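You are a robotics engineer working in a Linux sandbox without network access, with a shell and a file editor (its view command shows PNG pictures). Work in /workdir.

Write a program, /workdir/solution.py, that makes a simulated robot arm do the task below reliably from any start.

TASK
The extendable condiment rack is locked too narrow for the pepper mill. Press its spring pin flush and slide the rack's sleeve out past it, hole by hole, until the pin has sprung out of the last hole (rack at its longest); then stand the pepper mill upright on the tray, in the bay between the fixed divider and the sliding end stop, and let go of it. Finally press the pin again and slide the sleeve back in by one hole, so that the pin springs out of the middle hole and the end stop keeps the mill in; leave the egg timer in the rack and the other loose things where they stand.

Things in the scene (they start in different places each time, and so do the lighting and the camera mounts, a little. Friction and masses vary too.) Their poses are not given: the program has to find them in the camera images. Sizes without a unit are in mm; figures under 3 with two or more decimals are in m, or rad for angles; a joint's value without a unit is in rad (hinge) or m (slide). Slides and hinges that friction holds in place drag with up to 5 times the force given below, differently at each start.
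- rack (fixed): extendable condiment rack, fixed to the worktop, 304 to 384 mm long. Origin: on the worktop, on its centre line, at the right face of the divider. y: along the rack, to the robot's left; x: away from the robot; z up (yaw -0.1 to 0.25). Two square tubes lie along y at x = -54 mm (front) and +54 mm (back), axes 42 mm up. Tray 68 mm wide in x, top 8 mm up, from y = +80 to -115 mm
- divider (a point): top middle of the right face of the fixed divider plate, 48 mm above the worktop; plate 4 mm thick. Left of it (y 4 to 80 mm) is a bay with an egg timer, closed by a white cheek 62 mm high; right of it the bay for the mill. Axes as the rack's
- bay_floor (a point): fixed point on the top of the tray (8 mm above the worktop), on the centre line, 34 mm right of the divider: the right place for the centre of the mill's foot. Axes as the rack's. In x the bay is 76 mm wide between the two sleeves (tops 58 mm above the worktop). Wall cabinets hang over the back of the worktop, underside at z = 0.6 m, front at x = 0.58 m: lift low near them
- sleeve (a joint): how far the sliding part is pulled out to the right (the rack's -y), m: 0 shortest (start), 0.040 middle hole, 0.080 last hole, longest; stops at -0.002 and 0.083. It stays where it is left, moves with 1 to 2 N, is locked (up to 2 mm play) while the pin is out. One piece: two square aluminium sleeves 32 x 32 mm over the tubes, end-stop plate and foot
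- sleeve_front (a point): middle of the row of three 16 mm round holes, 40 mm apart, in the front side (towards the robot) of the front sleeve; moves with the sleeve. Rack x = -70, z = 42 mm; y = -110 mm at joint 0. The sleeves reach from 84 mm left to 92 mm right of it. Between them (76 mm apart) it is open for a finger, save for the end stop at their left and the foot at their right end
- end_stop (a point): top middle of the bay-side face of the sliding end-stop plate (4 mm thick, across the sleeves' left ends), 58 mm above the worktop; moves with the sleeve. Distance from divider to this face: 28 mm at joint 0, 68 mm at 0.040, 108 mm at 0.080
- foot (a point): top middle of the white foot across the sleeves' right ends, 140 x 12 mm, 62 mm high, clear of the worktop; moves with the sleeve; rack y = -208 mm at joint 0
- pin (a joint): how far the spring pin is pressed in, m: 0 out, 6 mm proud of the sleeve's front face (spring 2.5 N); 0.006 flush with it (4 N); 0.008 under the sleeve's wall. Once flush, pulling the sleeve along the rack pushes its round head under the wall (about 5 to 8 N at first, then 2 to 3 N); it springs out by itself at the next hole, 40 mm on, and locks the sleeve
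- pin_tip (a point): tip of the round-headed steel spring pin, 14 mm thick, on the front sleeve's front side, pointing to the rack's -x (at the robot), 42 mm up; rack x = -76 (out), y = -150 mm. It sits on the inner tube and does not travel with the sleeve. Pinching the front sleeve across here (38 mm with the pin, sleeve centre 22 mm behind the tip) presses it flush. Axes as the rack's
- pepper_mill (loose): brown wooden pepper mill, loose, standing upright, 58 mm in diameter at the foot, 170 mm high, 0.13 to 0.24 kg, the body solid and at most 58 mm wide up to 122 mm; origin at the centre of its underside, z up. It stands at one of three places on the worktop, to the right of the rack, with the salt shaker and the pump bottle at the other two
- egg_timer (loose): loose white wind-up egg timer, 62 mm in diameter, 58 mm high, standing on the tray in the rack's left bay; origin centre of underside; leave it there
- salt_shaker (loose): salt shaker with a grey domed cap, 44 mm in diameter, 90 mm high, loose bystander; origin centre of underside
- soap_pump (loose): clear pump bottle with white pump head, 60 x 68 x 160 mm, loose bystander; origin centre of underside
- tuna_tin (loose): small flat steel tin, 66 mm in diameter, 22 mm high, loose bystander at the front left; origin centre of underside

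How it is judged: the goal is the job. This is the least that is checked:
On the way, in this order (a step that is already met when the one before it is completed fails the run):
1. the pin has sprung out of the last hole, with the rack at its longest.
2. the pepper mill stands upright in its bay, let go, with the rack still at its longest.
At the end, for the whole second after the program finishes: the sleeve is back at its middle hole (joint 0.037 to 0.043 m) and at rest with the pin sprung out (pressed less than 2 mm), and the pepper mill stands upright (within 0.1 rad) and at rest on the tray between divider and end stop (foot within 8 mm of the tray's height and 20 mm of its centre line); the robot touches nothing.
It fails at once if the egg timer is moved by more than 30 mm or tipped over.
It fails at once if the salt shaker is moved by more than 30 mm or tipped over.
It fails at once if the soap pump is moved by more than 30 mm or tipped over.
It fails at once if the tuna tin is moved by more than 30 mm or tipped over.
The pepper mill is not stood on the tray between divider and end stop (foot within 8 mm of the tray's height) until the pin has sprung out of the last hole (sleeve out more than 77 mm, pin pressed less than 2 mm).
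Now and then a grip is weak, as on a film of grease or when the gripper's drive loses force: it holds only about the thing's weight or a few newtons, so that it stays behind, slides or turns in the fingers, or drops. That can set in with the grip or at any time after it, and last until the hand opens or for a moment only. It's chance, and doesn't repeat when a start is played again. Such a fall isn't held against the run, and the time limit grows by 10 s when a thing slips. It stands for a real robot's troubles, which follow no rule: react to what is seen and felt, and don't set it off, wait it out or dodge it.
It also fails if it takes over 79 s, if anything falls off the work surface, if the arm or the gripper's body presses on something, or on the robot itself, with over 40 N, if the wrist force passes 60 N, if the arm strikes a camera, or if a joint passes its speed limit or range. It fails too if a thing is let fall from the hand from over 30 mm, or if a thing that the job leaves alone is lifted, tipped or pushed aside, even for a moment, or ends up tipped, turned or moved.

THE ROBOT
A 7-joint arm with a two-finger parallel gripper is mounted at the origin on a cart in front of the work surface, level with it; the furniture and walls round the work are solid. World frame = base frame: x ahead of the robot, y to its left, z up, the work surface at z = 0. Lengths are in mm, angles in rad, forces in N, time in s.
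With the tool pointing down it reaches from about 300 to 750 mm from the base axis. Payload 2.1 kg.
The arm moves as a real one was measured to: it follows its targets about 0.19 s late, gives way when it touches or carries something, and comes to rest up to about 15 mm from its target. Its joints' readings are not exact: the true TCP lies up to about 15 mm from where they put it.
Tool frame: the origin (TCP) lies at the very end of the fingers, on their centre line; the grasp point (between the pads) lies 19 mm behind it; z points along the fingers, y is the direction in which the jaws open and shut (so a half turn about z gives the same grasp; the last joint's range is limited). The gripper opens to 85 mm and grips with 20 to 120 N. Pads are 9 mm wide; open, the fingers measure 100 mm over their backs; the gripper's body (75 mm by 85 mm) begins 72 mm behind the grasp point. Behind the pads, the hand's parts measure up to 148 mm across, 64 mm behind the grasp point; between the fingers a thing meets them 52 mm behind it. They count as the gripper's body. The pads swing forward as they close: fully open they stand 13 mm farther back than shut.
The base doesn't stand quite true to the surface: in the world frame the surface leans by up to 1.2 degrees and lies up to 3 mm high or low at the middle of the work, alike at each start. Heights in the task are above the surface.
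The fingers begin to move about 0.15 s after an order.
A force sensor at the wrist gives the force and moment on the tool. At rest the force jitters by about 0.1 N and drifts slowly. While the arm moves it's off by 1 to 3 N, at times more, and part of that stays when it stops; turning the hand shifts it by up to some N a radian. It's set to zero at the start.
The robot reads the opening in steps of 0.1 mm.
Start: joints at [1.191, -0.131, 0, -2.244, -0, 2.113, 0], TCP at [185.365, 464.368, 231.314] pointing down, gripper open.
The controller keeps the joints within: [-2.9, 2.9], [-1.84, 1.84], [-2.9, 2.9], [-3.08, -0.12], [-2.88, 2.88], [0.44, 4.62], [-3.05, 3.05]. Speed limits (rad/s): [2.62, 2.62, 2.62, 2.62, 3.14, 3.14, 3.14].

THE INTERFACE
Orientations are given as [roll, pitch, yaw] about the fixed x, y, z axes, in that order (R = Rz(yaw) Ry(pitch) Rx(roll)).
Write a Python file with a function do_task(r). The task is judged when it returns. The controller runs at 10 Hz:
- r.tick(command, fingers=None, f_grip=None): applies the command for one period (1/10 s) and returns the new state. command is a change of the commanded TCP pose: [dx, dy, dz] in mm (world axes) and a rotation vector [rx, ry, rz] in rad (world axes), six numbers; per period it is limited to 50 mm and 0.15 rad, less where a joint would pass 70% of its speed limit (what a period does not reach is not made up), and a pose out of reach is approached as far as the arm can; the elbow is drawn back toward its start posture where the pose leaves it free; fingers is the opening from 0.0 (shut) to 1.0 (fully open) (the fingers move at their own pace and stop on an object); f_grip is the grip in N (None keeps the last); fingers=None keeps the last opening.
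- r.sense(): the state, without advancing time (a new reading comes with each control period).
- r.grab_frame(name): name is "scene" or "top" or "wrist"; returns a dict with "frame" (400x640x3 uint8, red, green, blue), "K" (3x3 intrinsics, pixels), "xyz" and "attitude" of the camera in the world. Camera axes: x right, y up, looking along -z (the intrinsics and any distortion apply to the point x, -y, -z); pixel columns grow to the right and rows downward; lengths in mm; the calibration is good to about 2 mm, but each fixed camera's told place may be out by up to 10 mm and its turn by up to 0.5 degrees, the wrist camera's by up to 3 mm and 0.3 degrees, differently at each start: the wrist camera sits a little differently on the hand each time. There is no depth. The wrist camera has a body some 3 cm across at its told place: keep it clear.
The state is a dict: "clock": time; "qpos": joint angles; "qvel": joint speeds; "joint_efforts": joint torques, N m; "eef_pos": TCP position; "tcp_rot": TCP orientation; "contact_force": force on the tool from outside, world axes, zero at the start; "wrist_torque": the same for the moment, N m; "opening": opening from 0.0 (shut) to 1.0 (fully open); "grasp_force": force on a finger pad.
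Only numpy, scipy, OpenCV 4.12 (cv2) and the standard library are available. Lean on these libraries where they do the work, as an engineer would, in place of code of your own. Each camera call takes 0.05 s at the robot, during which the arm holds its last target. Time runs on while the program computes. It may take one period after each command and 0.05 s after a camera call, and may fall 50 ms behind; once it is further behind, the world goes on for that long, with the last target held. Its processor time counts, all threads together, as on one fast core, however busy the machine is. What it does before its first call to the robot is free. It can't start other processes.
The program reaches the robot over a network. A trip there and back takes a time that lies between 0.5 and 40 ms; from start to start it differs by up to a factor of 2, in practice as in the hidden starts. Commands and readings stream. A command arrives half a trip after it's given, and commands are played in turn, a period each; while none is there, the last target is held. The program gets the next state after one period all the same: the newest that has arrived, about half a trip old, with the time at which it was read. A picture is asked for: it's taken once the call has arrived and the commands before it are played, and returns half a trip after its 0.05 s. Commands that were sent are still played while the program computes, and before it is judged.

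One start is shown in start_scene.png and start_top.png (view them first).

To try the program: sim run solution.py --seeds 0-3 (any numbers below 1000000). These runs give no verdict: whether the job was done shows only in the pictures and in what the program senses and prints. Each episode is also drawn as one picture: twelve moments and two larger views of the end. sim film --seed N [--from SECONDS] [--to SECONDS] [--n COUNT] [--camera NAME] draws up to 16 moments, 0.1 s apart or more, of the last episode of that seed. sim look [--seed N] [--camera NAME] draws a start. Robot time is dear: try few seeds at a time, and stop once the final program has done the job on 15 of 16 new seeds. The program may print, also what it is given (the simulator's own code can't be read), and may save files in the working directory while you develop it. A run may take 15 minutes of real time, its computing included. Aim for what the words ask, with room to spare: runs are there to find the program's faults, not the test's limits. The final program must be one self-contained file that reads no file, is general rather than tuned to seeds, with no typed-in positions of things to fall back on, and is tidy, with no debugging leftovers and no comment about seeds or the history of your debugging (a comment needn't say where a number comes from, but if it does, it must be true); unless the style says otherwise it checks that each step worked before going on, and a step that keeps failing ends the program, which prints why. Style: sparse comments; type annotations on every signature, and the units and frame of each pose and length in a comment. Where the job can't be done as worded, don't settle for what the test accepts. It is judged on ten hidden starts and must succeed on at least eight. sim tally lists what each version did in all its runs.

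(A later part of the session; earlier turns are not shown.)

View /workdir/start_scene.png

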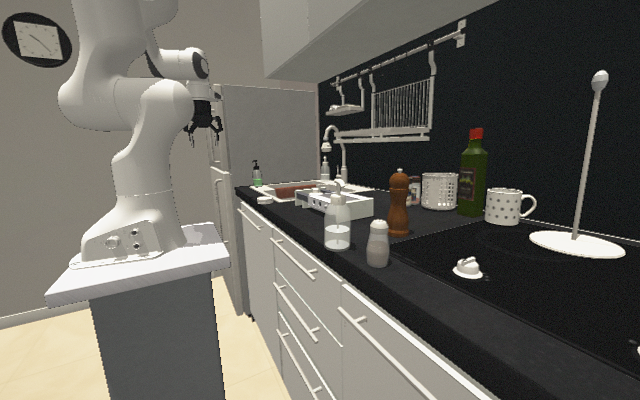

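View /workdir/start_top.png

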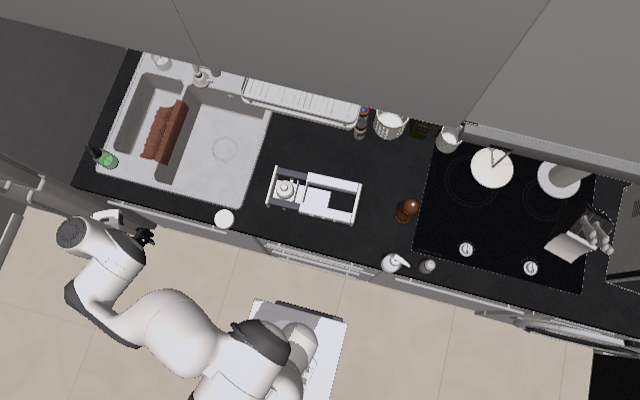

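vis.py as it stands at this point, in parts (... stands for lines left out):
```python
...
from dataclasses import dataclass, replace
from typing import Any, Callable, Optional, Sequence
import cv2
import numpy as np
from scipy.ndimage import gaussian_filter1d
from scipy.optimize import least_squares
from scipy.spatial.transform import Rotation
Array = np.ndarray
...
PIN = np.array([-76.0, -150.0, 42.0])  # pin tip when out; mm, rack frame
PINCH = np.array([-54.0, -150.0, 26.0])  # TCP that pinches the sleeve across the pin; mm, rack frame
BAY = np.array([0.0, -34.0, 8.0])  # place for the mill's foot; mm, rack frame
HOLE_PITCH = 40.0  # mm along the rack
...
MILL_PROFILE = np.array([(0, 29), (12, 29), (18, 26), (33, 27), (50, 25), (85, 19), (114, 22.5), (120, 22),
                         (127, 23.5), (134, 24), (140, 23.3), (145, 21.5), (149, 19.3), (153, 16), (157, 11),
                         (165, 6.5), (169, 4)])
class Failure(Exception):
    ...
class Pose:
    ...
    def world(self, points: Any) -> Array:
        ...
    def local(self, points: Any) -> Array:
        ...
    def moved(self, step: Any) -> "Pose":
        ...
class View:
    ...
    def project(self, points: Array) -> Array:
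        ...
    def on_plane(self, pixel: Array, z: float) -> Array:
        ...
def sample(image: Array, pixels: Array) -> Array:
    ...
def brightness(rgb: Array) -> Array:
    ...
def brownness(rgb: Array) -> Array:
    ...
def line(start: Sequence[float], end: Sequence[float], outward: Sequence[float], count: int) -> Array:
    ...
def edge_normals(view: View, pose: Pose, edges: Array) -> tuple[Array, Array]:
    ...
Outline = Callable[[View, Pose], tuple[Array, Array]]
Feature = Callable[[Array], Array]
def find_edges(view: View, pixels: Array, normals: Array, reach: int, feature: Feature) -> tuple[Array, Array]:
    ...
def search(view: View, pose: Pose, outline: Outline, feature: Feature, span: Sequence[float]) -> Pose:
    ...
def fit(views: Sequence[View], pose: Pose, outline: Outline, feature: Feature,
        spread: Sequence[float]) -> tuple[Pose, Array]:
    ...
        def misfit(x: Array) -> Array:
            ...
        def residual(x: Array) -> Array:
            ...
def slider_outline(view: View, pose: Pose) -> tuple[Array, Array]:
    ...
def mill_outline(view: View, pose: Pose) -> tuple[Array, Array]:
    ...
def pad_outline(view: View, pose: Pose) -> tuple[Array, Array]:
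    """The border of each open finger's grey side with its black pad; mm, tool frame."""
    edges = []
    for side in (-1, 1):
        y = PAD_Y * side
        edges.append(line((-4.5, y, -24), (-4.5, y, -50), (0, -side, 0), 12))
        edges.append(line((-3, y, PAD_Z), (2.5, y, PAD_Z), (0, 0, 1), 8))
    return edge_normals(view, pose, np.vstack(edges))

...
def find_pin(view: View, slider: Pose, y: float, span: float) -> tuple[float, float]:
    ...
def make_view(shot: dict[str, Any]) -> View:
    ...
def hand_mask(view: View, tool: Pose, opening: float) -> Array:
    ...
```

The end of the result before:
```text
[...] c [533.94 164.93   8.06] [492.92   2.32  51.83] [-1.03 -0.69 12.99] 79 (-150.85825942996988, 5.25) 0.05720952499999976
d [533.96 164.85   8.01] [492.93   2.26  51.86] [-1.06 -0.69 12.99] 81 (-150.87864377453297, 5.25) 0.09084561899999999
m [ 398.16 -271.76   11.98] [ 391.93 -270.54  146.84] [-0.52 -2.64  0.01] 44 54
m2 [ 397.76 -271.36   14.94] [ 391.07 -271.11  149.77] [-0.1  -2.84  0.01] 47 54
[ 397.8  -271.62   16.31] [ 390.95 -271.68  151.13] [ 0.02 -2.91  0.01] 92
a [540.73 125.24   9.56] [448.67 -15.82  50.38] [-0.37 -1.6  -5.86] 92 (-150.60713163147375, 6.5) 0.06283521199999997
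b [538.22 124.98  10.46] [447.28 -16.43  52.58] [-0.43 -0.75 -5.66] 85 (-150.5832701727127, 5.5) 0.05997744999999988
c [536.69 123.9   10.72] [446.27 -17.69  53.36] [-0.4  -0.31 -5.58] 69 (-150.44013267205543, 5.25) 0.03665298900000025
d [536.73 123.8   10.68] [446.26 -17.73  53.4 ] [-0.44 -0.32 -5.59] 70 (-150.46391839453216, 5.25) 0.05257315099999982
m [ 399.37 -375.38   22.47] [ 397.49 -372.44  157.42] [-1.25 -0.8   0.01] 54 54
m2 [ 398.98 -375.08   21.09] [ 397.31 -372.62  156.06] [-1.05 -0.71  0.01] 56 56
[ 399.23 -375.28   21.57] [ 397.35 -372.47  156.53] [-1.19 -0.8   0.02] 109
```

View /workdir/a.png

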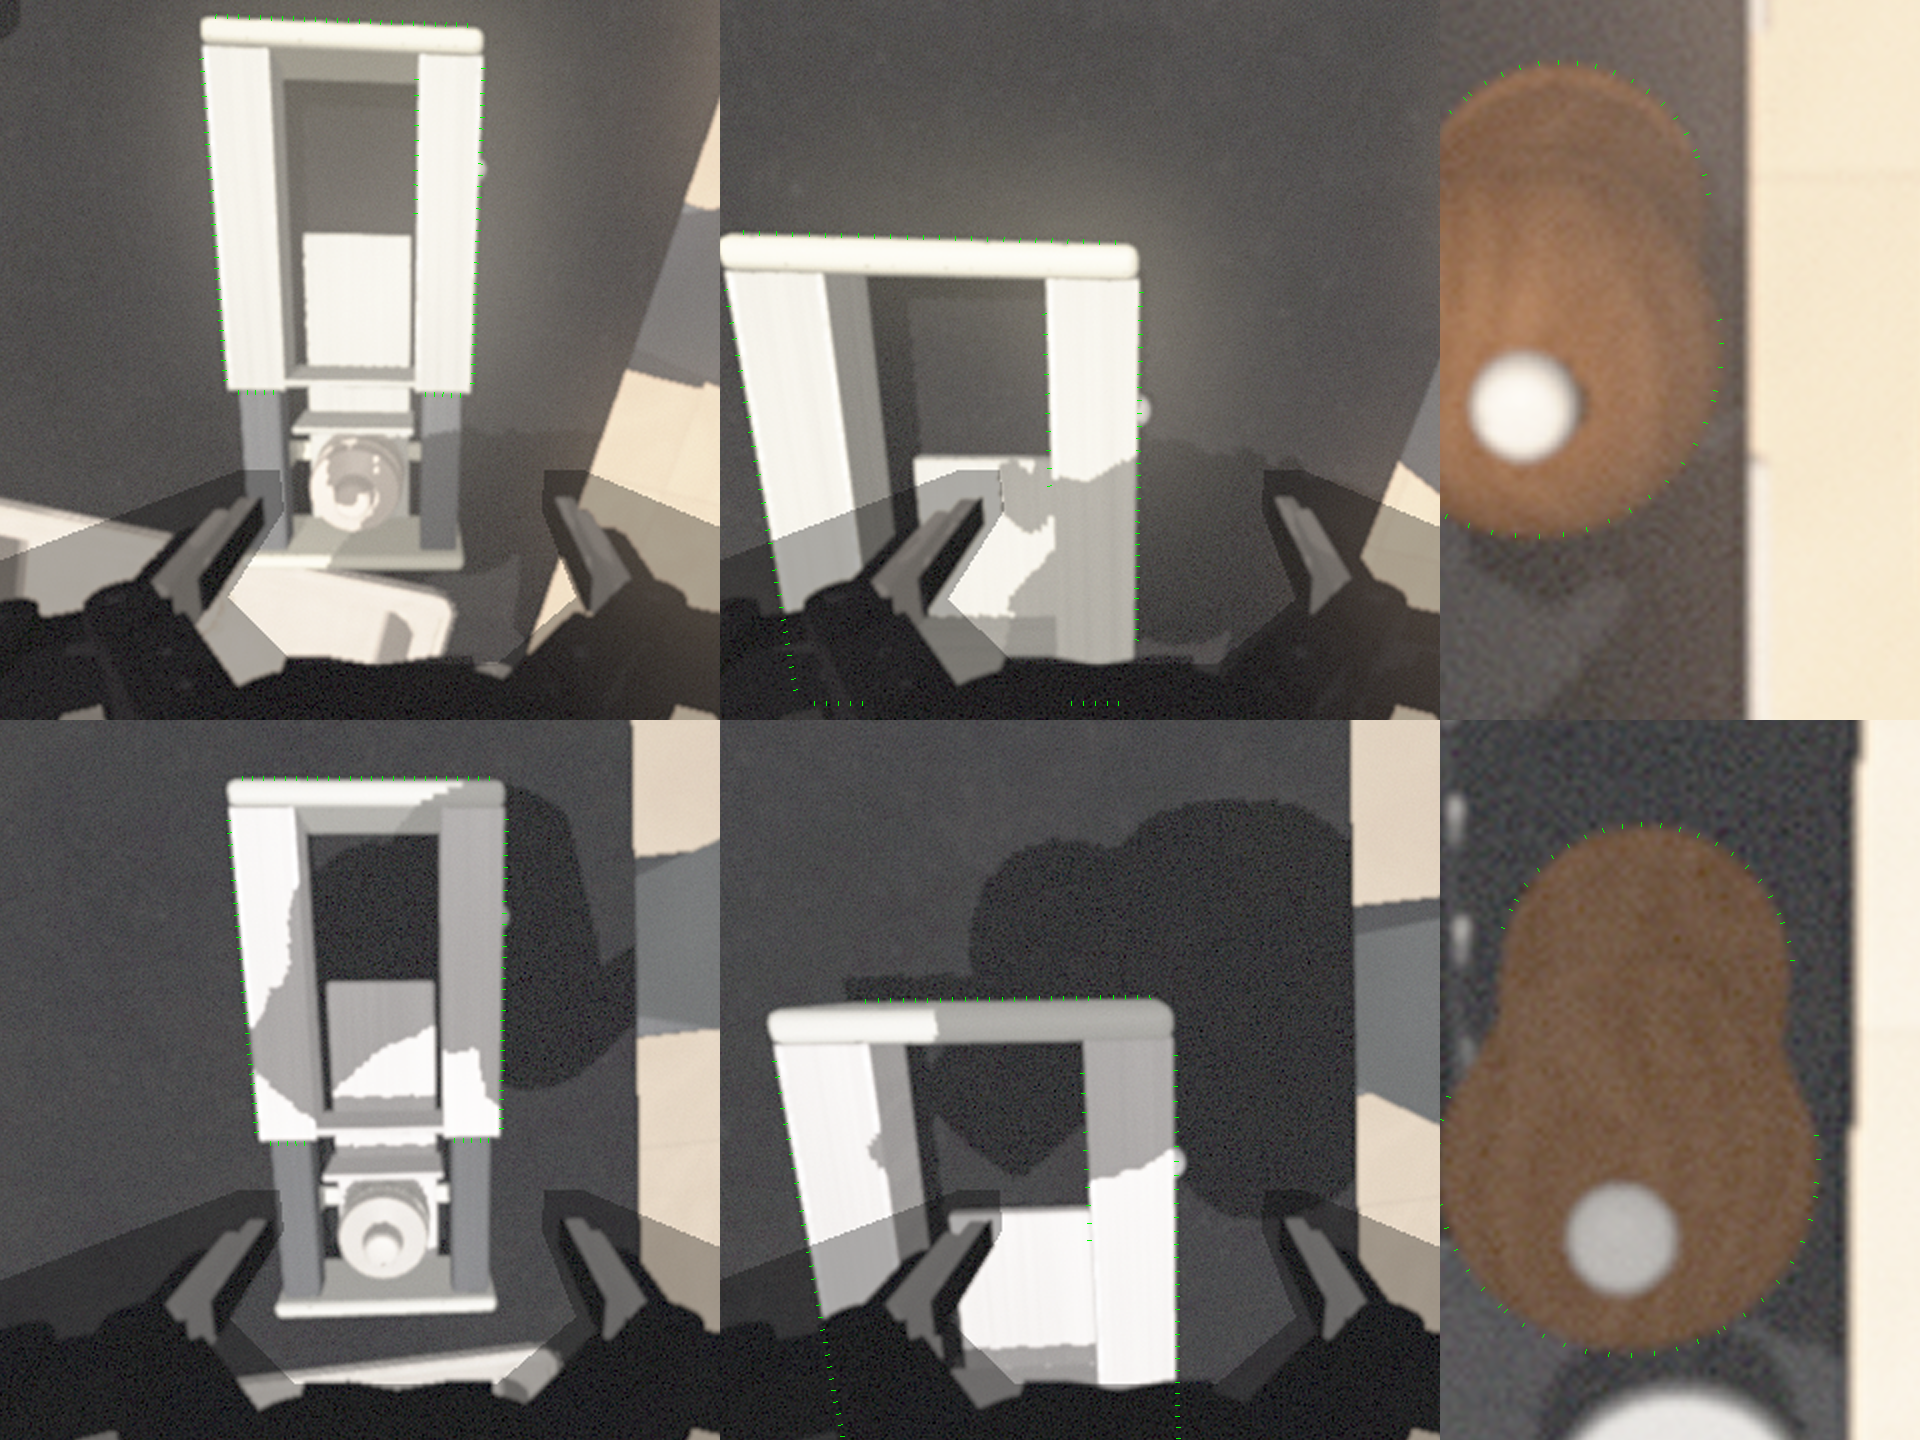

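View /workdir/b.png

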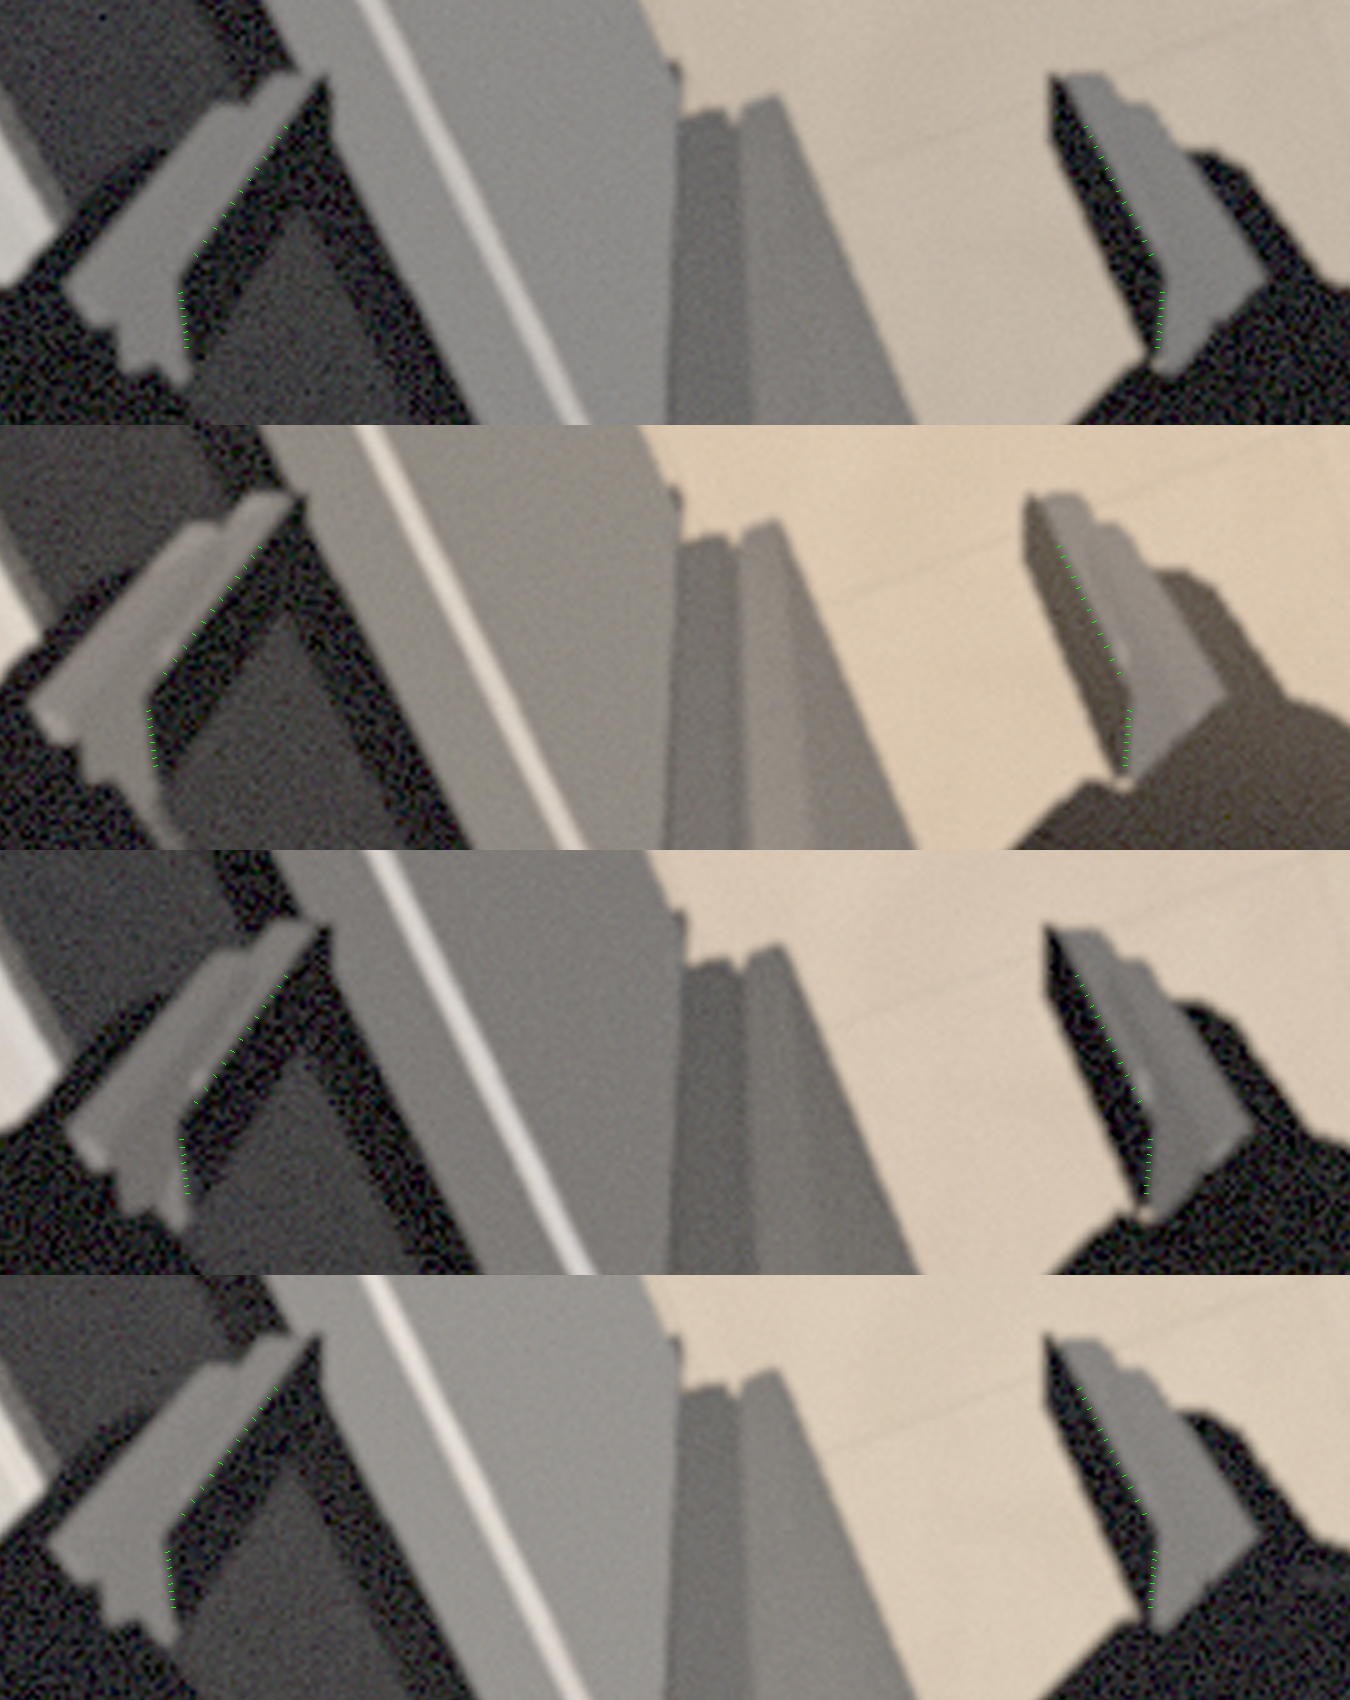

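```bash
cd /workdir; sed -i 's/PAD_Z=-54./PAD_Z=-59.4/; s/(-4.5, y, -24), (-4.5, y, -50)/(-4.5, y, -26), (-4.5, y, -55)/' vis.py; cat > ctl.py <<'E'


def locate_rack(top: View) -> Pose:
    """Rough pose of the closed rack, from the top camera."""
    cell = 3.0  # mm
    xs, ys = np.mgrid[200:850:cell, -500:600:cell]  # mm, world frame: the worktop within reach
    plan = sample(top.image, top.project(np.dstack([xs, ys, np.full_like(xs, 55)]))).mean(2)
    dx, dy = np.mgrid[-129:130:cell, -261:140:cell]
    matches = []
    for yaw in np.arange(-0.15, 0.31, 0.03):
        x, y = np.abs(np.cos(yaw) * dx + np.sin(yaw) * dy), np.cos(yaw) * dy - np.sin(yaw) * dx
        ends = ((y < -202) & (y > -214)) | ((y > 80) & (y < 90))
        shade = np.select([(x < 70) & (ends | ((x > 38) & (y < -26) & (y > -202))),
                           (x < 34) & (y < 80) & (y > -115), (x < 68) & (x > 40) & (y < 80) & (y > -26)],
                          [1.0, 0.8, 0.35])
        _, score, _, (j, i) = cv2.minMaxLoc(cv2.matchTemplate(plan, shade.astype(np.float32), cv2.TM_CCOEFF_NORMED))
        matches.append((score, xs[i, j] - dx[0, 0], ys[i, j] - dy[0, 0], yaw))
    score, x, y, yaw = max(matches)
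    if score < 0.45:
        raise Failure("the top camera does not show the rack")
    return Pose(np.array([x, y, 0.0]), Rotation.from_euler("z", yaw))


def locate_mill(top: View, rack: Pose) -> Array:
    """Rough place of the upright mill's foot, from the top camera; mm, world frame."""
    mask = (brownness(cv2.blur(top.image, (3, 3))) > 0.65).astype(np.uint8)
    _, _, stats, centres = cv2.connectedComponentsWithStats(mask)
    for i in 1 + np.argsort(-stats[1:, cv2.CC_STAT_AREA]):
        place = top.on_plane(centres[i], 85.0) * [1, 1, 0]
        if stats[i, cv2.CC_STAT_AREA] > 100 and rack.local(place)[1] < -214 and np.linalg.norm(place) < 750:
            return place
    raise Failure("the top camera does not show the pepper mill")


def plan_carry(top: View, mill_seen: Array, shift: Array, start: Array, goal: Array) -> Array:
    """The via point (x, y) that keeps the mill clearest of the bystanders; all in mm, world frame.

    The top view shows the mill at mill_seen, and things lie at their place in it plus shift.
    """
    cell = 3.0  # mm
    low, high = np.minimum(start, goal)[:2] - 160, np.maximum(start, goal)[:2] + 160
    grid = np.mgrid[low[0]:high[0]:cell, low[1]:high[1]:cell].transpose(1, 2, 0)
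    plan = sample(top.image, top.project(np.dstack([grid - shift[:2], np.full(grid.shape[:2], 60.0)]))).mean(2)
    light = cv2.morphologyEx((plan > 75).astype(np.uint8), cv2.MORPH_OPEN, np.ones((3, 3)))
    light[np.linalg.norm(grid - (mill_seen + shift)[:2], axis=2) < 55] = 0
    room = cv2.distanceTransform(1 - light, cv2.DIST_L2, 5) * cell
    vias = grid[15:-15:3, 15:-15:3].reshape(-1, 1, 2)
    u = np.linspace(0, 1, 30)[:, None]
    paths = np.concatenate([start[:2] + u * (vias - start[:2]), vias + u * (goal[:2] - vias)], 1)
    clearance = sample(room, ((paths - low) / cell)[..., ::-1])
    length = np.linalg.norm(np.diff(paths, axis=1), axis=2)
    cost = np.sum(length * (1 + (np.maximum(75 - clearance[:, 1:], 0) / 10) ** 3), 1)
    return vias[cost.argmin(), 0]


def hand_down(yaw: float) -> Rotation:
    """Fingers down, jaws along the x axis of a frame at this yaw (rad), wrist camera to the right."""
    return Rotation.from_euler("xyz", [np.pi, 0, np.pi / 2 + yaw])


class Arm:
    """Motion with integral correction of the arm's sag, the gripper and the cameras."""

    def __init__(self, robot: Any) -> None:
        self.robot = robot
        self.state = robot.sense()
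        self.target = self.sent = self.tool
        self.past = [self.target] * 2
        self.bias = np.zeros(6)  # added to the target; mm and rad, world axes
        self.fingers, self.grip = 1.0, 60.0
        self.mount = np.zeros(3)  # the wrist camera's true place less its told one; mm, tool frame

    @property
    def tool(self) -> Pose:
        return Pose(np.array(self.state["eef_pos"]), Rotation.from_euler("xyz", self.state["tcp_rot"]))

    @property
    def force(self) -> Array:
        return np.array(self.state["contact_force"])

    @property
    def opening(self) -> float:
        """Gap between the pads, mm."""
        return 85.0 * self.state["opening"]

    def error(self, target: Pose) -> Array:
        """From the tool to the target; mm and rad, world axes."""
        tool = self.tool
        return np.concatenate([target.pos - tool.pos, (target.rot * tool.rot.inv()).as_rotvec()])

    def step(self, target: Optional[Pose] = None, gain: Any = 0.0) -> None:
        """One period towards the target. The arm follows two periods late, so it is compared with that one."""
        self.target = target or self.target
        pose = Pose(self.target.pos + self.bias[:3], Rotation.from_rotvec(self.bias[3:]) * self.target.rot)
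        change = [*(pose.pos - self.sent.pos), *(pose.rot * self.sent.rot.inv()).as_rotvec()]
        self.state, self.sent = self.robot.tick(change, self.fingers, self.grip), pose
        limit = np.repeat([5.0, 0.015], 3)
        self.bias = np.clip(self.bias + gain * np.clip(self.error(self.past[0]), -limit, limit), -4 * limit, 4 * limit)
        self.past = [self.past[1], self.target]

    def move(self, points: Any, rot: Optional[Rotation] = None, speed: float = 250.0,
             stop: Optional[Callable[[], bool]] = None) -> bool:
        """Pass the TCP through points (mm, world frame) at up to speed (mm/s); False if stop cut it short."""
        start, calm = self.target, self.force
        points = np.vstack([start.pos, points])
        turn = ((rot or start.rot) * start.rot.inv()).as_rotvec()
        arc = np.concatenate([[0], np.cumsum(np.linalg.norm(np.diff(points, axis=0), axis=1) + 1e-6)])
        duration = max(1.5 * arc[-1] / speed, np.sqrt(arc[-1] / 120), 1.5 * np.linalg.norm(turn), 0.2)
        u = np.linspace(0, 1, int(np.ceil(10 * duration)) + 1)
        u = u * u * (3 - 2 * u)
        path = np.column_stack([np.interp(u * arc[-1], arc, axis) for axis in points.T])
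        path[1:-1] = (path[:-2] + 2 * path[1:-1] + path[2:]) / 4
        for share, pos in zip(u[1:], path[1:]):
            self.step(Pose(pos, Rotation.from_rotvec(share * turn) * start.rot), 0.15)
            if stop and stop():
                return False
            if np.linalg.norm(self.force - calm) > 18:
                self.step(self.tool)
                raise Bump("the hand ran into something")
        return True

    def settle(self, tolerance: float = 1.0, periods: int = 10, stop: Optional[Callable[[], bool]] = None) -> None:
        """Wait until the TCP rests within tolerance (mm) of its target, for so many periods at most."""
        for _ in range(periods):
            before = self.tool.pos
            self.step(gain=0.3)
            at_rest = np.linalg.norm(self.tool.pos - before) < max(0.4, tolerance / 4)
            if (at_rest and np.linalg.norm(self.error(self.target)[:3]) < tolerance) or (stop and stop()):
                return

    def set_fingers(self, opening: float, grip: Optional[float] = None) -> None:
        """Drive the fingers to an opening (mm) and wait until they stop."""
        self.fingers, self.grip = opening / 85.0, grip or self.grip
        for i in range(15):
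            before = self.opening
            self.step()
            if abs(self.opening - opening) < 2 or (i >= 2 and abs(self.opening - before) < 0.3):
                return

    def look(self) -> View:
        view = make_view(self.robot.grab_frame("wrist"))
        view.eye.pos += self.tool.rot.apply(self.mount)
        return replace(view, clear=hand_mask(view, self.tool, self.opening))

    def calibrate_camera(self) -> None:
        """Find the wrist camera's offset on the hand from where it shows the open fingers."""
        view = make_view(self.robot.grab_frame("wrist"))
        pads, inliers = fit([view], self.tool, pad_outline, brightness, [4, 4, 4, 1e-4, 1e-4, 1e-4])
        offset = -self.tool.local(pads.pos)
        print('mount', offset, len(inliers))
        if len(inliers) >= 28 and np.abs(offset).max() < 5:
            self.mount = offset


class Bump(Failure):
    """An unexpected contact."""


class Job:
    def __init__(self, robot: Any) -> None:
        self.arm = Arm(robot)
        self.top = make_view(robot.grab_frame("top"))
        self.arm.calibrate_camera()
        self.rack = locate_rack(self.top)
        self.mill_seen = locate_mill(self.top, self.rack)  # mm, world frame of the top camera
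        self.mill = Pose(self.mill_seen, Rotation.identity())
        self.sleeve = 0.0  # how far the sleeve is out, mm
        self.pin_out = True

    def say(self, text: str) -> None:
        print(f"{self.arm.state['clock']:5.1f} s  {text}")

    @property
    def hand(self) -> Rotation:
        """The tool's orientation square to the rack."""
        return self.rack.rot * hand_down(0.0)

    def fit_slider(self, view: View, span: Sequence[float], spread: Sequence[float]) -> tuple[Pose, Array]:
        guess = search(view, self.rack.moved([0, -self.sleeve, 0, 0, 0, 0]), slider_outline, brightness, span)
        slider, inliers = fit([view], guess, slider_outline, brightness, spread)
        if min(np.sum(inliers[:, 0] == -70), np.sum(inliers[:, 0] == 70)) < 6:
            raise Failure("the wrist camera does not show the rack")
        return slider, inliers

    def survey_rack(self) -> None:
        self.arm.move(self.rack.world([-54, -75, 210]), self.hand, speed=400)
        self.arm.settle(5)
        self.rack, _ = self.fit_slider(self.arm.look(), (36, 36), [15, 15, 15, 0.02, 0.02, 0.05])
        self.say(f"rack {self.rack.pos.round(1)} {self.rack.rot.as_euler('xyz').round(3)}")

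    def read_sleeve(self, span: float) -> None:
        """Update the rack's pose, the sleeve's travel (known to +-span, mm) and the pin's state."""
        view = self.arm.look()
        slider, inliers = self.fit_slider(view, (6, span), [5, 10, 5, 0.006, 0.006, 0.01])
        expected = slider.local(self.rack.world(PIN))[1]
        y, proud = find_pin(view, slider, expected, 7)
        self.pin_out = proud >= 4
        self.sleeve = (y if self.pin_out else expected) - PIN[1]
        self.rack = slider.moved([0, self.sleeve, 0, 0, 0, 0])
        self.say(f"sleeve {self.sleeve:.1f} mm out, pin {proud:.1f} mm proud; {y-expected:.1f} {len(inliers)} {np.sum(inliers[:,1]<-200)} {self.rack.world(PIN).round(1)} {self.rack.rot.as_euler('xyz').round(3)}")

    def slide(self, distance: float) -> None:
        """Pinch the sleeve and move it by distance (mm, along the rack's y), until the pin locks it."""
        arm = self.arm
        calm = arm.force
        arm.set_fingers(0, 60)
        self.say(f"pinch {arm.opening:.1f} {arm.state['grasp_force']:.1f} {(arm.force-calm).round(1)}")
        axis = self.rack.rot.apply([0, np.sign(distance), 0])
        start, drags = arm.tool.pos, []
        for _ in range(60):
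            force = arm.force - calm
            drag, left = -force @ axis, abs(distance) - (arm.tool.pos - start) @ axis
            if 6 < left < 26:
                drags.append(drag)
            if drag > 32 or left < -5 or (left < 4 and drag > (np.median(drags) if drags else 5) + 8):
                break
            give = np.clip(0.08 * (force + drag * axis), -1, 1)
            arm.step(Pose(arm.target.pos + axis * (3.5 if left > 14 else 1.8) + give, arm.target.rot))
        self.say(f"slid, left {left:.1f} drag {drag:.1f} med {np.median(drags) if drags else 0:.1f}")
        arm.step(Pose(arm.tool.pos, arm.target.rot))
        arm.step()
        arm.set_fingers(62)
        self.sleeve -= distance / 2

    def set_sleeve(self, goal: float) -> None:
        """Work the sleeve hole by hole until the pin has sprung out at goal (mm of travel)."""
        arm = self.arm
        for _ in range(6):
            if self.pin_out and abs(self.sleeve - goal) < 3:
                return
            holes = sorted(np.arange(3) * HOLE_PITCH, key=lambda h: abs(h - self.sleeve))
            ahead = [h for h in holes if (h - self.sleeve) * np.sign(goal - self.sleeve) > 3]
            hole = ahead[0] if ahead else goal
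            arm.move(self.rack.world(PINCH), self.hand, speed=150)
            arm.settle(0.8)
            self.say(f"at pinch {self.rack.local(arm.tool.pos).round(1)}")
            self.slide(self.sleeve - hole)
            arm.settle(3, 3)
            self.read_sleeve(28)
        raise Failure(f"the sleeve does not lock at {goal:.0f} mm")

    def hover_over_pin(self, via: Sequence[Any] = ()) -> None:
        self.arm.fingers = 62 / 85
        self.arm.move(self.rack.world([*via, PINCH + (0, -self.sleeve / 3, 60)]), self.hand)
        self.arm.settle(3)
        self.read_sleeve(8)

    def fit_mill(self, view: View, guess: Pose, span: float, spread: Sequence[float]) -> Optional[Pose]:
        guess = search(view, guess, mill_outline, brownness, (span, span))
        mill, inliers = fit([view], guess, mill_outline, brownness, spread)
        self.say(f"mill {mill.pos.round(1)} {mill.rot.as_euler('xyz').round(3)} {len(inliers)} {np.sum(inliers[:,2]<60)} tool {self.arm.tool.local(mill.pos).round(1)} rack {self.rack.local(mill.pos).round(1)}")
        return mill if min(np.sum(inliers[:, 2] < 60), np.sum(inliers[:, 2] > 60)) >= 6 else None

    def pick_mill(self) -> None:
        arm = self.arm
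        floor = self.rack.pos[2]
        arm.fingers = 1.0
        here = arm.target.pos
        above = np.array([*self.mill.pos[:2], floor + 192])
        arm.move([here + (0, 0, 70), [*(here + 0.3 * (above - here))[:2], above[2]], above], hand_down(0), speed=350)
        arm.settle(3)
        mill = self.fit_mill(arm.look(), Pose(above - (0, 0, 192), self.rack.rot), 36, [15, 15, 4, 0.02, 0.02, 1e-3])
        if mill is None:
            raise Failure("the wrist camera does not show the mill")
        for z in (170, 140, 115):
            arm.move(np.array([*mill.world([0, 0, 135])[:2], floor + z]), speed=100)
            arm.settle(1)
            mill = self.fit_mill(arm.look(), mill, 4, [15, 15, 4, 0.02, 0.02, 1e-3])
        arm.robot.grab_frame("scene")
        self.mill = mill
        calm = arm.force
        arm.set_fingers(0, 80)
        self.say(f"grasp {arm.opening:.1f} {arm.state['grasp_force']:.1f} {(arm.force-calm).round(1)}")
        self.mill = self.fit_mill(arm.look(), mill, 4, [15, 15, 4, 0.02, 0.02, 1e-3])
        tool = arm.tool
        self.held = Pose(tool.local(self.mill.pos), tool.rot.inv() * self.mill.rot)

    def held_mill(self) -> Pose:
        tool = self.arm.tool
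        return Pose(tool.world(self.held.pos), tool.rot * self.held.rot)

    def place_mill(self) -> None:
        arm = self.arm
        start = arm.target.pos + (0, 0, 75)
        gate = self.rack.world([-120, -50, 0])
        via = plan_carry(self.top, self.mill_seen, self.mill.pos - self.mill_seen, start, gate)
        self.say(f"via {via}")
        arm.move(start, speed=150)
        arm.settle(3, 4)
        self.fit_mill(arm.look(), self.held_mill(), 4, [5, 5, 8, 0.05, 0.05, 1e-3])
        over = self.rack.world(BAY + (0, 0, 67)) - self.hand.apply(self.held.pos)
        arm.move([[*via, start[2]], [*gate[:2], over[2]], over], self.hand, speed=250)
        for height in (15, 5):
            arm.settle(1.5)
            view = arm.look()
            mill = self.fit_mill(view, self.held_mill(), 4, [5, 5, 4, 0.05, 0.05, 1e-3])
            slider, inl = self.fit_slider(view, (6, 6), [5, 5, 3, 0.006, 0.006, 0.01])
            self.rack = slider.moved([0, self.sleeve, 0, 0, 0, 0])
            self.say(f"rack {self.rack.world(BAY).round(1)} {len(inl)} {np.sum(inl[:,1]==-26)}")
            shift = self.rack.world(BAY + (0, 0, height + 5)) - mill.pos
            arm.move(arm.tool.pos + shift, speed=100)
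        arm.settle(1)
        calm = arm.force
        for _ in range(30):
            arm.step(Pose(arm.target.pos - (0, 0, 1.5), arm.target.rot))
            if (arm.force - calm)[2] > 5:
                break
        self.say(f"down {self.rack.local(arm.tool.pos).round(1)} {(arm.force-calm).round(1)}")
        arm.step(Pose(arm.tool.pos, arm.target.rot))
        self.fit_mill(arm.look(), self.held_mill(), 4, [5, 5, 4, 0.05, 0.05, 1e-3])
        arm.set_fingers(85)
        self.fit_mill(arm.look(), self.held_mill(), 4, [5, 5, 4, 0.05, 0.05, 1e-3])

    def run(self) -> None:
        self.survey_rack()
        self.hover_over_pin()
        self.set_sleeve(2 * HOLE_PITCH)
        self.pick_mill()
        self.place_mill()
        here = self.rack.local(self.arm.target.pos)
        self.arm.move(self.rack.world([here + (0, -10, 15), here + (0, -70, 15)]))
        self.hover_over_pin()
        self.set_sleeve(HOLE_PITCH)
        self.arm.move(self.arm.target.pos + (0, 0, 70))
        self.arm.settle(3)
        self.read_sleeve(8)


def do_task(r: Any) -> None:
    try:
        Job(r).run()
    except Failure as why:
        print(f"stopped: {why}")
E
cat > harness.txt <<'E'

import pickle as _pk, time as _tm
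_do = do_task
class _Rec:
    def __init__(s, r): s.r=r; s.log=[]; s.fr=[]; s.st=None
    def sense(s): s.st=s.r.sense(); return s.st
    def tick(s,c,f=None,g=None): s.st=s.r.tick(c,f,g); s.log.append((np.array(c),f,g,s.st)); return s.st
    def grab_frame(s,n): f=s.r.grab_frame(n); s.fr.append((n,f,s.st)); return f
def do_task(r):
    q=_Rec(r)
    try: _do(q)
    finally:
        n='d/r_%d_%d.pkl'%(abs(q.fr[0][1]['xyz'][0])*100,abs(q.fr[0][1]['xyz'][1])*100); print(n)
        _pk.dump((q.log,q.fr),open(n,'wb'))
E
cat vis.py ctl.py > solution.py; cat solution.py harness.txt > dev.py
cat > t3.py <<'E'
from solution import *
import pickle,glob
ims=[]
for f in sorted(glob.glob('d/p0_*')):
    d=pickle.load(open(f,'rb'));v=make_view(d['top']);R=locate_rack(v);m=locate_mill(v,R);g=R.world([-120,-50,0]);via=plan_carry(v,m,np.zeros(3),m,g);print(R.pos,m,via)
    im=v.image.astype(np.uint8);P=np.array([[*m[:2],60],[*via,60],[*g[:2],60]])
    cv2.polylines(im,[v.project(P).astype(np.int32)],False,(0,255,0));ims.append(cv2.resize(im[120:320,220:480],None,fx=3,fy=3))
cv2.imwrite('a.png',np.vstack([np.hstack(ims[:2]),np.hstack(ims[2:])])[...,::-1])
E
python3 t3.py
```

View /workdir/a.png

```text
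[536. 127.   0.] [ 397.58717577 -361.67750319    0.        ] [ 471.58717577 -341.67750319]
[512. 178.   0.] [ 378.58999687 -249.3583955     0.        ] [ 398.58999687 -238.3583955 ]
[521. 133.   0.] [ 540.12496885 -249.84382996    0.        ] [ 391.21773488 -103.84382996]
[503. 118.   0.] [ 393.84334278 -269.08700926    0.        ] [ 400.84857406 -258.08700926]
```

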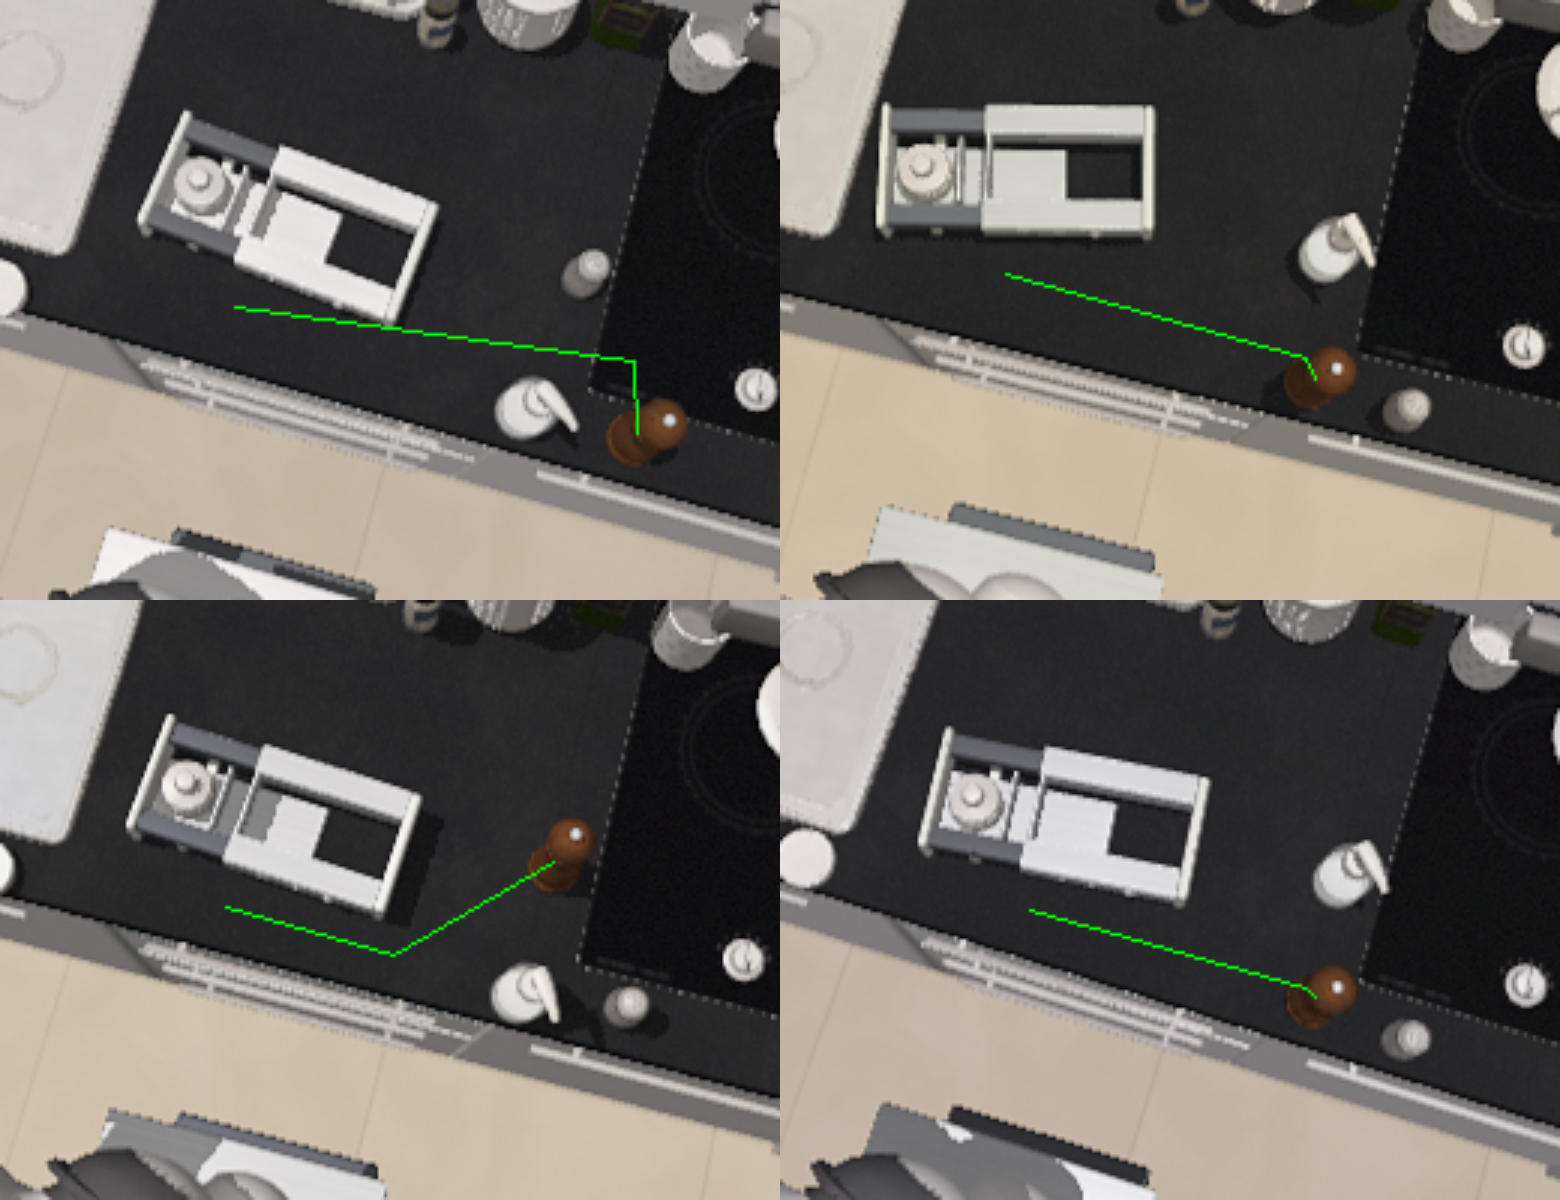

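```bash
cd /workdir; time sim run dev.py --seeds 1,3 || time sim run dev.py --seeds 1-2
```

```text
seed 1: ran (56.13 s)
  peaks (forces smoothed over 0.04 s; joint_speed as a share of its limit): {'wrist_N': 15.62, 'joint_speed': 0.37}
  printed:
    mount [-0.72921666 -1.13698987  0.11705579] 40
      3.1 s  rack [533.8 165.2   9.3] [-0.018  0.001  0.223]
      5.3 s  sleeve -1.6 mm out, pin 5.2 mm proud; -2.6 68 24 [4.921e+02 1.000e-01 5.330e+01] [-0.019  0.     0.225]
      7.1 s  at pinch [ -54.1 -149.3   26.5]
      7.6 s  pinch 29.8 64.9 [-6.8 -1.   6.2]
     10.4 s  slid, left -0.8 drag 12.1 med 3.2
     11.3 s  sleeve 39.0 mm out, pin 5.2 mm proud; -1.6 58 24 [491.7  -1.7  52.1] [-0.02  -0.004  0.228]
     13.0 s  at pinch [ -55. -149.   28.]
     13.5 s  pinch 29.7 61.9 [1.1 0.7 0.1]
     16.2 s  slid, left -0.5 drag 12.7 med 3.8
     16.9 s  sleeve 78.7 mm out, pin 5.8 mm proud; 1.0 72 24 [491.8  -0.7  51.3] [-0.023 -0.009  0.224]
     19.7 s  mill [ 396.9 -271.9   11.4] [-0.02  -0.043  0.225] 49 20 tool [-20.9  20.2 189.6] rack [-229.2 -392.3   -2.1]
     21.4 s  mill [ 396.4 -271.7   13.8] [-0.007 -0.047  0.225] 47 22 tool [  1.6   1.  163.2] rack [-2.296e+02 -3.921e+02  3.000e-01]
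     23.0 s  mill [ 396.2 -271.5   15.1] [ 0.003 -0.051  0.225] 53 22 tool [  1.9   4.8 128.6] rack [-229.8 -391.9    1.7]
     24.6 s  mill [ 396.1 -271.    14.5] [ 0.007 -0.053  0.225] 53 22 tool [  2.6   6.5 105.9] rack [-229.8 -391.4    1. ]
     25.3 s  grasp 43.7 80.4 [ 0.7 -0.1  0.2]
     25.3 s  mill [ 397.5 -272.1   15.3] [ 0.012 -0.042  0.225] 42 23 tool [  4.8   3.6 107.1] rack [-228.7 -392.8    1.8]
     25.3 s  via [ 418.61435408 -271.39815087]
     26.5 s  mill [ 395.7 -268.9   88. ] [ 0.022 -0.039  0.227] 39 21 tool [  4.6   3.5 106.6] rack [-229.1 -391.    74.5]
     30.7 s  mill [541.1 129.2  83.6] [-0.007 -0.032  0.452] 39 22 tool [  4.1   3.3 106.8] rack [  1.3 -35.2  76.2]
     30.7 s  rack [543.  128.3  16. ] 49 10
     32.4 s  mill [545.3 128.9  32.6] [-0.014 -0.034  0.451] 41 21 tool [  4.4   3.4 108.1] rack [  2.6 -34.3  24.5]
     32.4 s  rack [542.3 128.9  15.5] 44 10
     35.0 s  down [ -4.4 -39.2 122.2] [-0.8 -0.6  6.2]
     35.1 s  mill [542.5 128.2  21.6] [-0.013 -0.043  0.448] 40 23 tool [  5.3   3.3 108. ] rack [  0.1 -34.9  14.1]
     35.6 s  mill [542.6 126.   23.9] [ 0.019 -0.06   0.445] 54 22 tool [  3.7   2.8 106.2] rack [ -0.3 -37.1  16.4]
     38.1 s  sleeve 79.4 mm out, pin 5.5 mm proud; 0.5 86 24 [ 4.923e+02 -4.000e-01  5.130e+01] [-0.023 -0.012  0.226]
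     39.9 s  at pinch [ -53.7 -147.8   23.8]
     40.4 s  pinch 29.8 66.9 [-3.8  0.3 -0.2]
     43.2 s  slid, left -4.3 drag 11.8 med 3.8
     43.9 s  sleeve 44.4 mm out, pin 5.2 mm proud; 2.3 63 0 [491.5   1.8  50.9] [-0.02  -0.016  0.228]
     45.6 s  at pinch [ -53.5 -149.9   25.1]
     46.1 s  pinch 30.0 63.0 [-2.6 -0.   0.1]
     47.9 s  slid, left -6.7 drag 11.7 med 0.0
     48.6 s  sleeve 28.1 mm out, pin 0.0 mm proud; 0.0 74 24 [491.4   1.8  50.2] [-0.021 -0.019  0.226]
     50.0 s  at pinch [ -51.7 -150.1   26. ]
     50.5 s  pinch 30.0 64.8 [-1.9 -0.4  1.4]
     52.6 s  slid, left -1.6 drag 10.8 med 2.4
     53.3 s  sleeve 40.1 mm out, pin 5.8 mm proud; -1.1 68 24 [491.6   0.7  50. ] [-0.022 -0.02   0.226]
     54.8 s  sleeve 40.3 mm out, pin 5.8 mm proud; -0.8 82 24 [4.923e+02 1.000e-01 5.060e+01] [-0.023 -0.019  0.227]
    d/r_15004_6475.pkl
seed 3: ran (49.18 s)
  peaks (forces smoothed over 0.04 s; joint_speed as a share of its limit): {'wrist_N': 15.07, 'joint_speed': 0.34}
  printed:
    mount [0.56900029 0.87626251 0.75503491] 40
      3.2 s  rack [512.7 122.    9.7] [-0.015 -0.009  0.093]
      5.0 s  sleeve -2.0 mm out, pin 5.8 mm proud; -2.4 68 24 [449.9 -36.3  51.9] [-0.015 -0.009  0.098]
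      6.8 s  at pinch [ -51.3 -149.3   26.5]
      7.3 s  pinch 29.8 64.1 [-4.9 -0.7  4.6]
     10.1 s  slid, left -0.5 drag 12.9 med 3.8
     10.8 s  sleeve 39.5 mm out, pin 5.5 mm proud; -1.4 58 24 [449.2 -37.7  50.9] [-0.016 -0.012  0.099]
     12.5 s  at pinch [ -54.8 -150.2   27.3]
     13.0 s  pinch 29.7 61.7 [ 1.4 -0.1 -0.1]
     15.8 s  slid, left -1.0 drag 13.4 med 4.7
     16.5 s  sleeve 78.9 mm out, pin 6.0 mm proud; 0.6 71 24 [449.4 -37.2  50.4] [-0.019 -0.015  0.096]
     19.2 s  mill [ 404.4 -270.9   11.8] [-0.019 -0.045  0.097] 46 24 tool [  2.6  11.  186.2] rack [-143.8 -377.5    0. ]
     20.8 s  mill [ 404.  -271.2   17. ] [-0.002 -0.051  0.097] 52 23 tool [ -1.8   4.5 156.8] rack [-144.1 -377.9    5.2]
     22.4 s  mill [ 403.6 -270.9   17.7] [ 0.006 -0.052  0.097] 52 23 tool [  0.5   6.9 128.1] rack [-144.4 -377.6    5.9]
     24.0 s  mill [ 403.7 -270.6   15.3] [ 0.006 -0.051  0.097] 51 23 tool [  2.7   5.9 102.6] rack [-144.4 -377.2    3.6]
     24.7 s  grasp 44.0 81.6 [ 0.2 -0.1 -0.8]
     24.7 s  mill [ 403.2 -270.2   15.4] [ 0.005 -0.053  0.097] 40 23 tool [  2.5   5.9 106.7] rack [-144.9 -376.9    3.7]
     24.7 s  via [ 416.7599578  -279.46569503]
     25.9 s  mill [ 402.2 -267.8   88.5] [ 0.    -0.056  0.097] 40 23 tool [  2.6   6.  108.2] rack [-144.5 -375.8   76.8]
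     29.9 s  mill [514.8  86.7  81.9] [-0.014 -0.06   0.194] 41 22 tool [  3.1   6.  108.1] rack [  1.4 -33.6  74.6]
     29.9 s  rack [516.7  85.   17.1] 49 10
     31.6 s  mill [518.5  86.1  34.9] [-0.009 -0.061  0.194] 39 21 tool [  3.1   5.9 107.3] rack [  2.1 -33.4  25.8]
     31.6 s  rack [516.2  85.4  16. ] 42 9
     34.0 s  down [ -6.1 -37.4 121.2] [-1.3 -0.3  5.9]
     34.1 s  mill [516.5  85.6  22. ] [-0.004 -0.065  0.193] 40 23 tool [  3.8   5.7 107.1] rack [  0.5 -33.9  14. ]
     34.6 s  mill [516.2  84.6  23. ] [ 0.014 -0.061  0.193] 55 22 tool [  3.    5.3 106. ] rack [  0. -35.  15.]
     36.9 s  sleeve 79.4 mm out, pin 5.8 mm proud; -0.0 84 24 [450.  -37.   50.8] [-0.02  -0.016  0.096]
     38.7 s  at pinch [ -51.3 -149.    25.8]
     39.2 s  pinch 30.0 64.7 [-5.2 -0.3  3.6]
     41.9 s  slid, left -4.3 drag 12.3 med 4.3
     42.6 s  sleeve 46.0 mm out, pin 5.8 mm proud; 2.3 61 0 [449.2 -34.7  50.4] [-0.017 -0.017  0.098]
     43.7 s  at pinch [ -54.  -150.4   26.1]
     44.2 s  pinch 29.8 62.4 [-3.8  0.3  3.7]
     45.6 s  slid, left 3.1 drag 7.9 med -0.6
     46.3 s  sleeve 37.3 mm out, pin 5.8 mm proud; -1.0 73 24 [449.4 -35.7  50. ] [-0.019 -0.019  0.096]
     47.8 s  sleeve 37.6 mm out, pin 5.8 mm proud; -0.6 83 24 [450.1 -36.3  50.7] [-0.02  -0.019  0.096]
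    d/r_15417_7409.pkl
seed 1 drawn, picture: /workdir/pics/film_8_1.png
seed 3 drawn, picture: /workdir/pics/film_8_3.png
2 run

real	2m35.754s
user	0m0.070s
sys	0m0.012s
```

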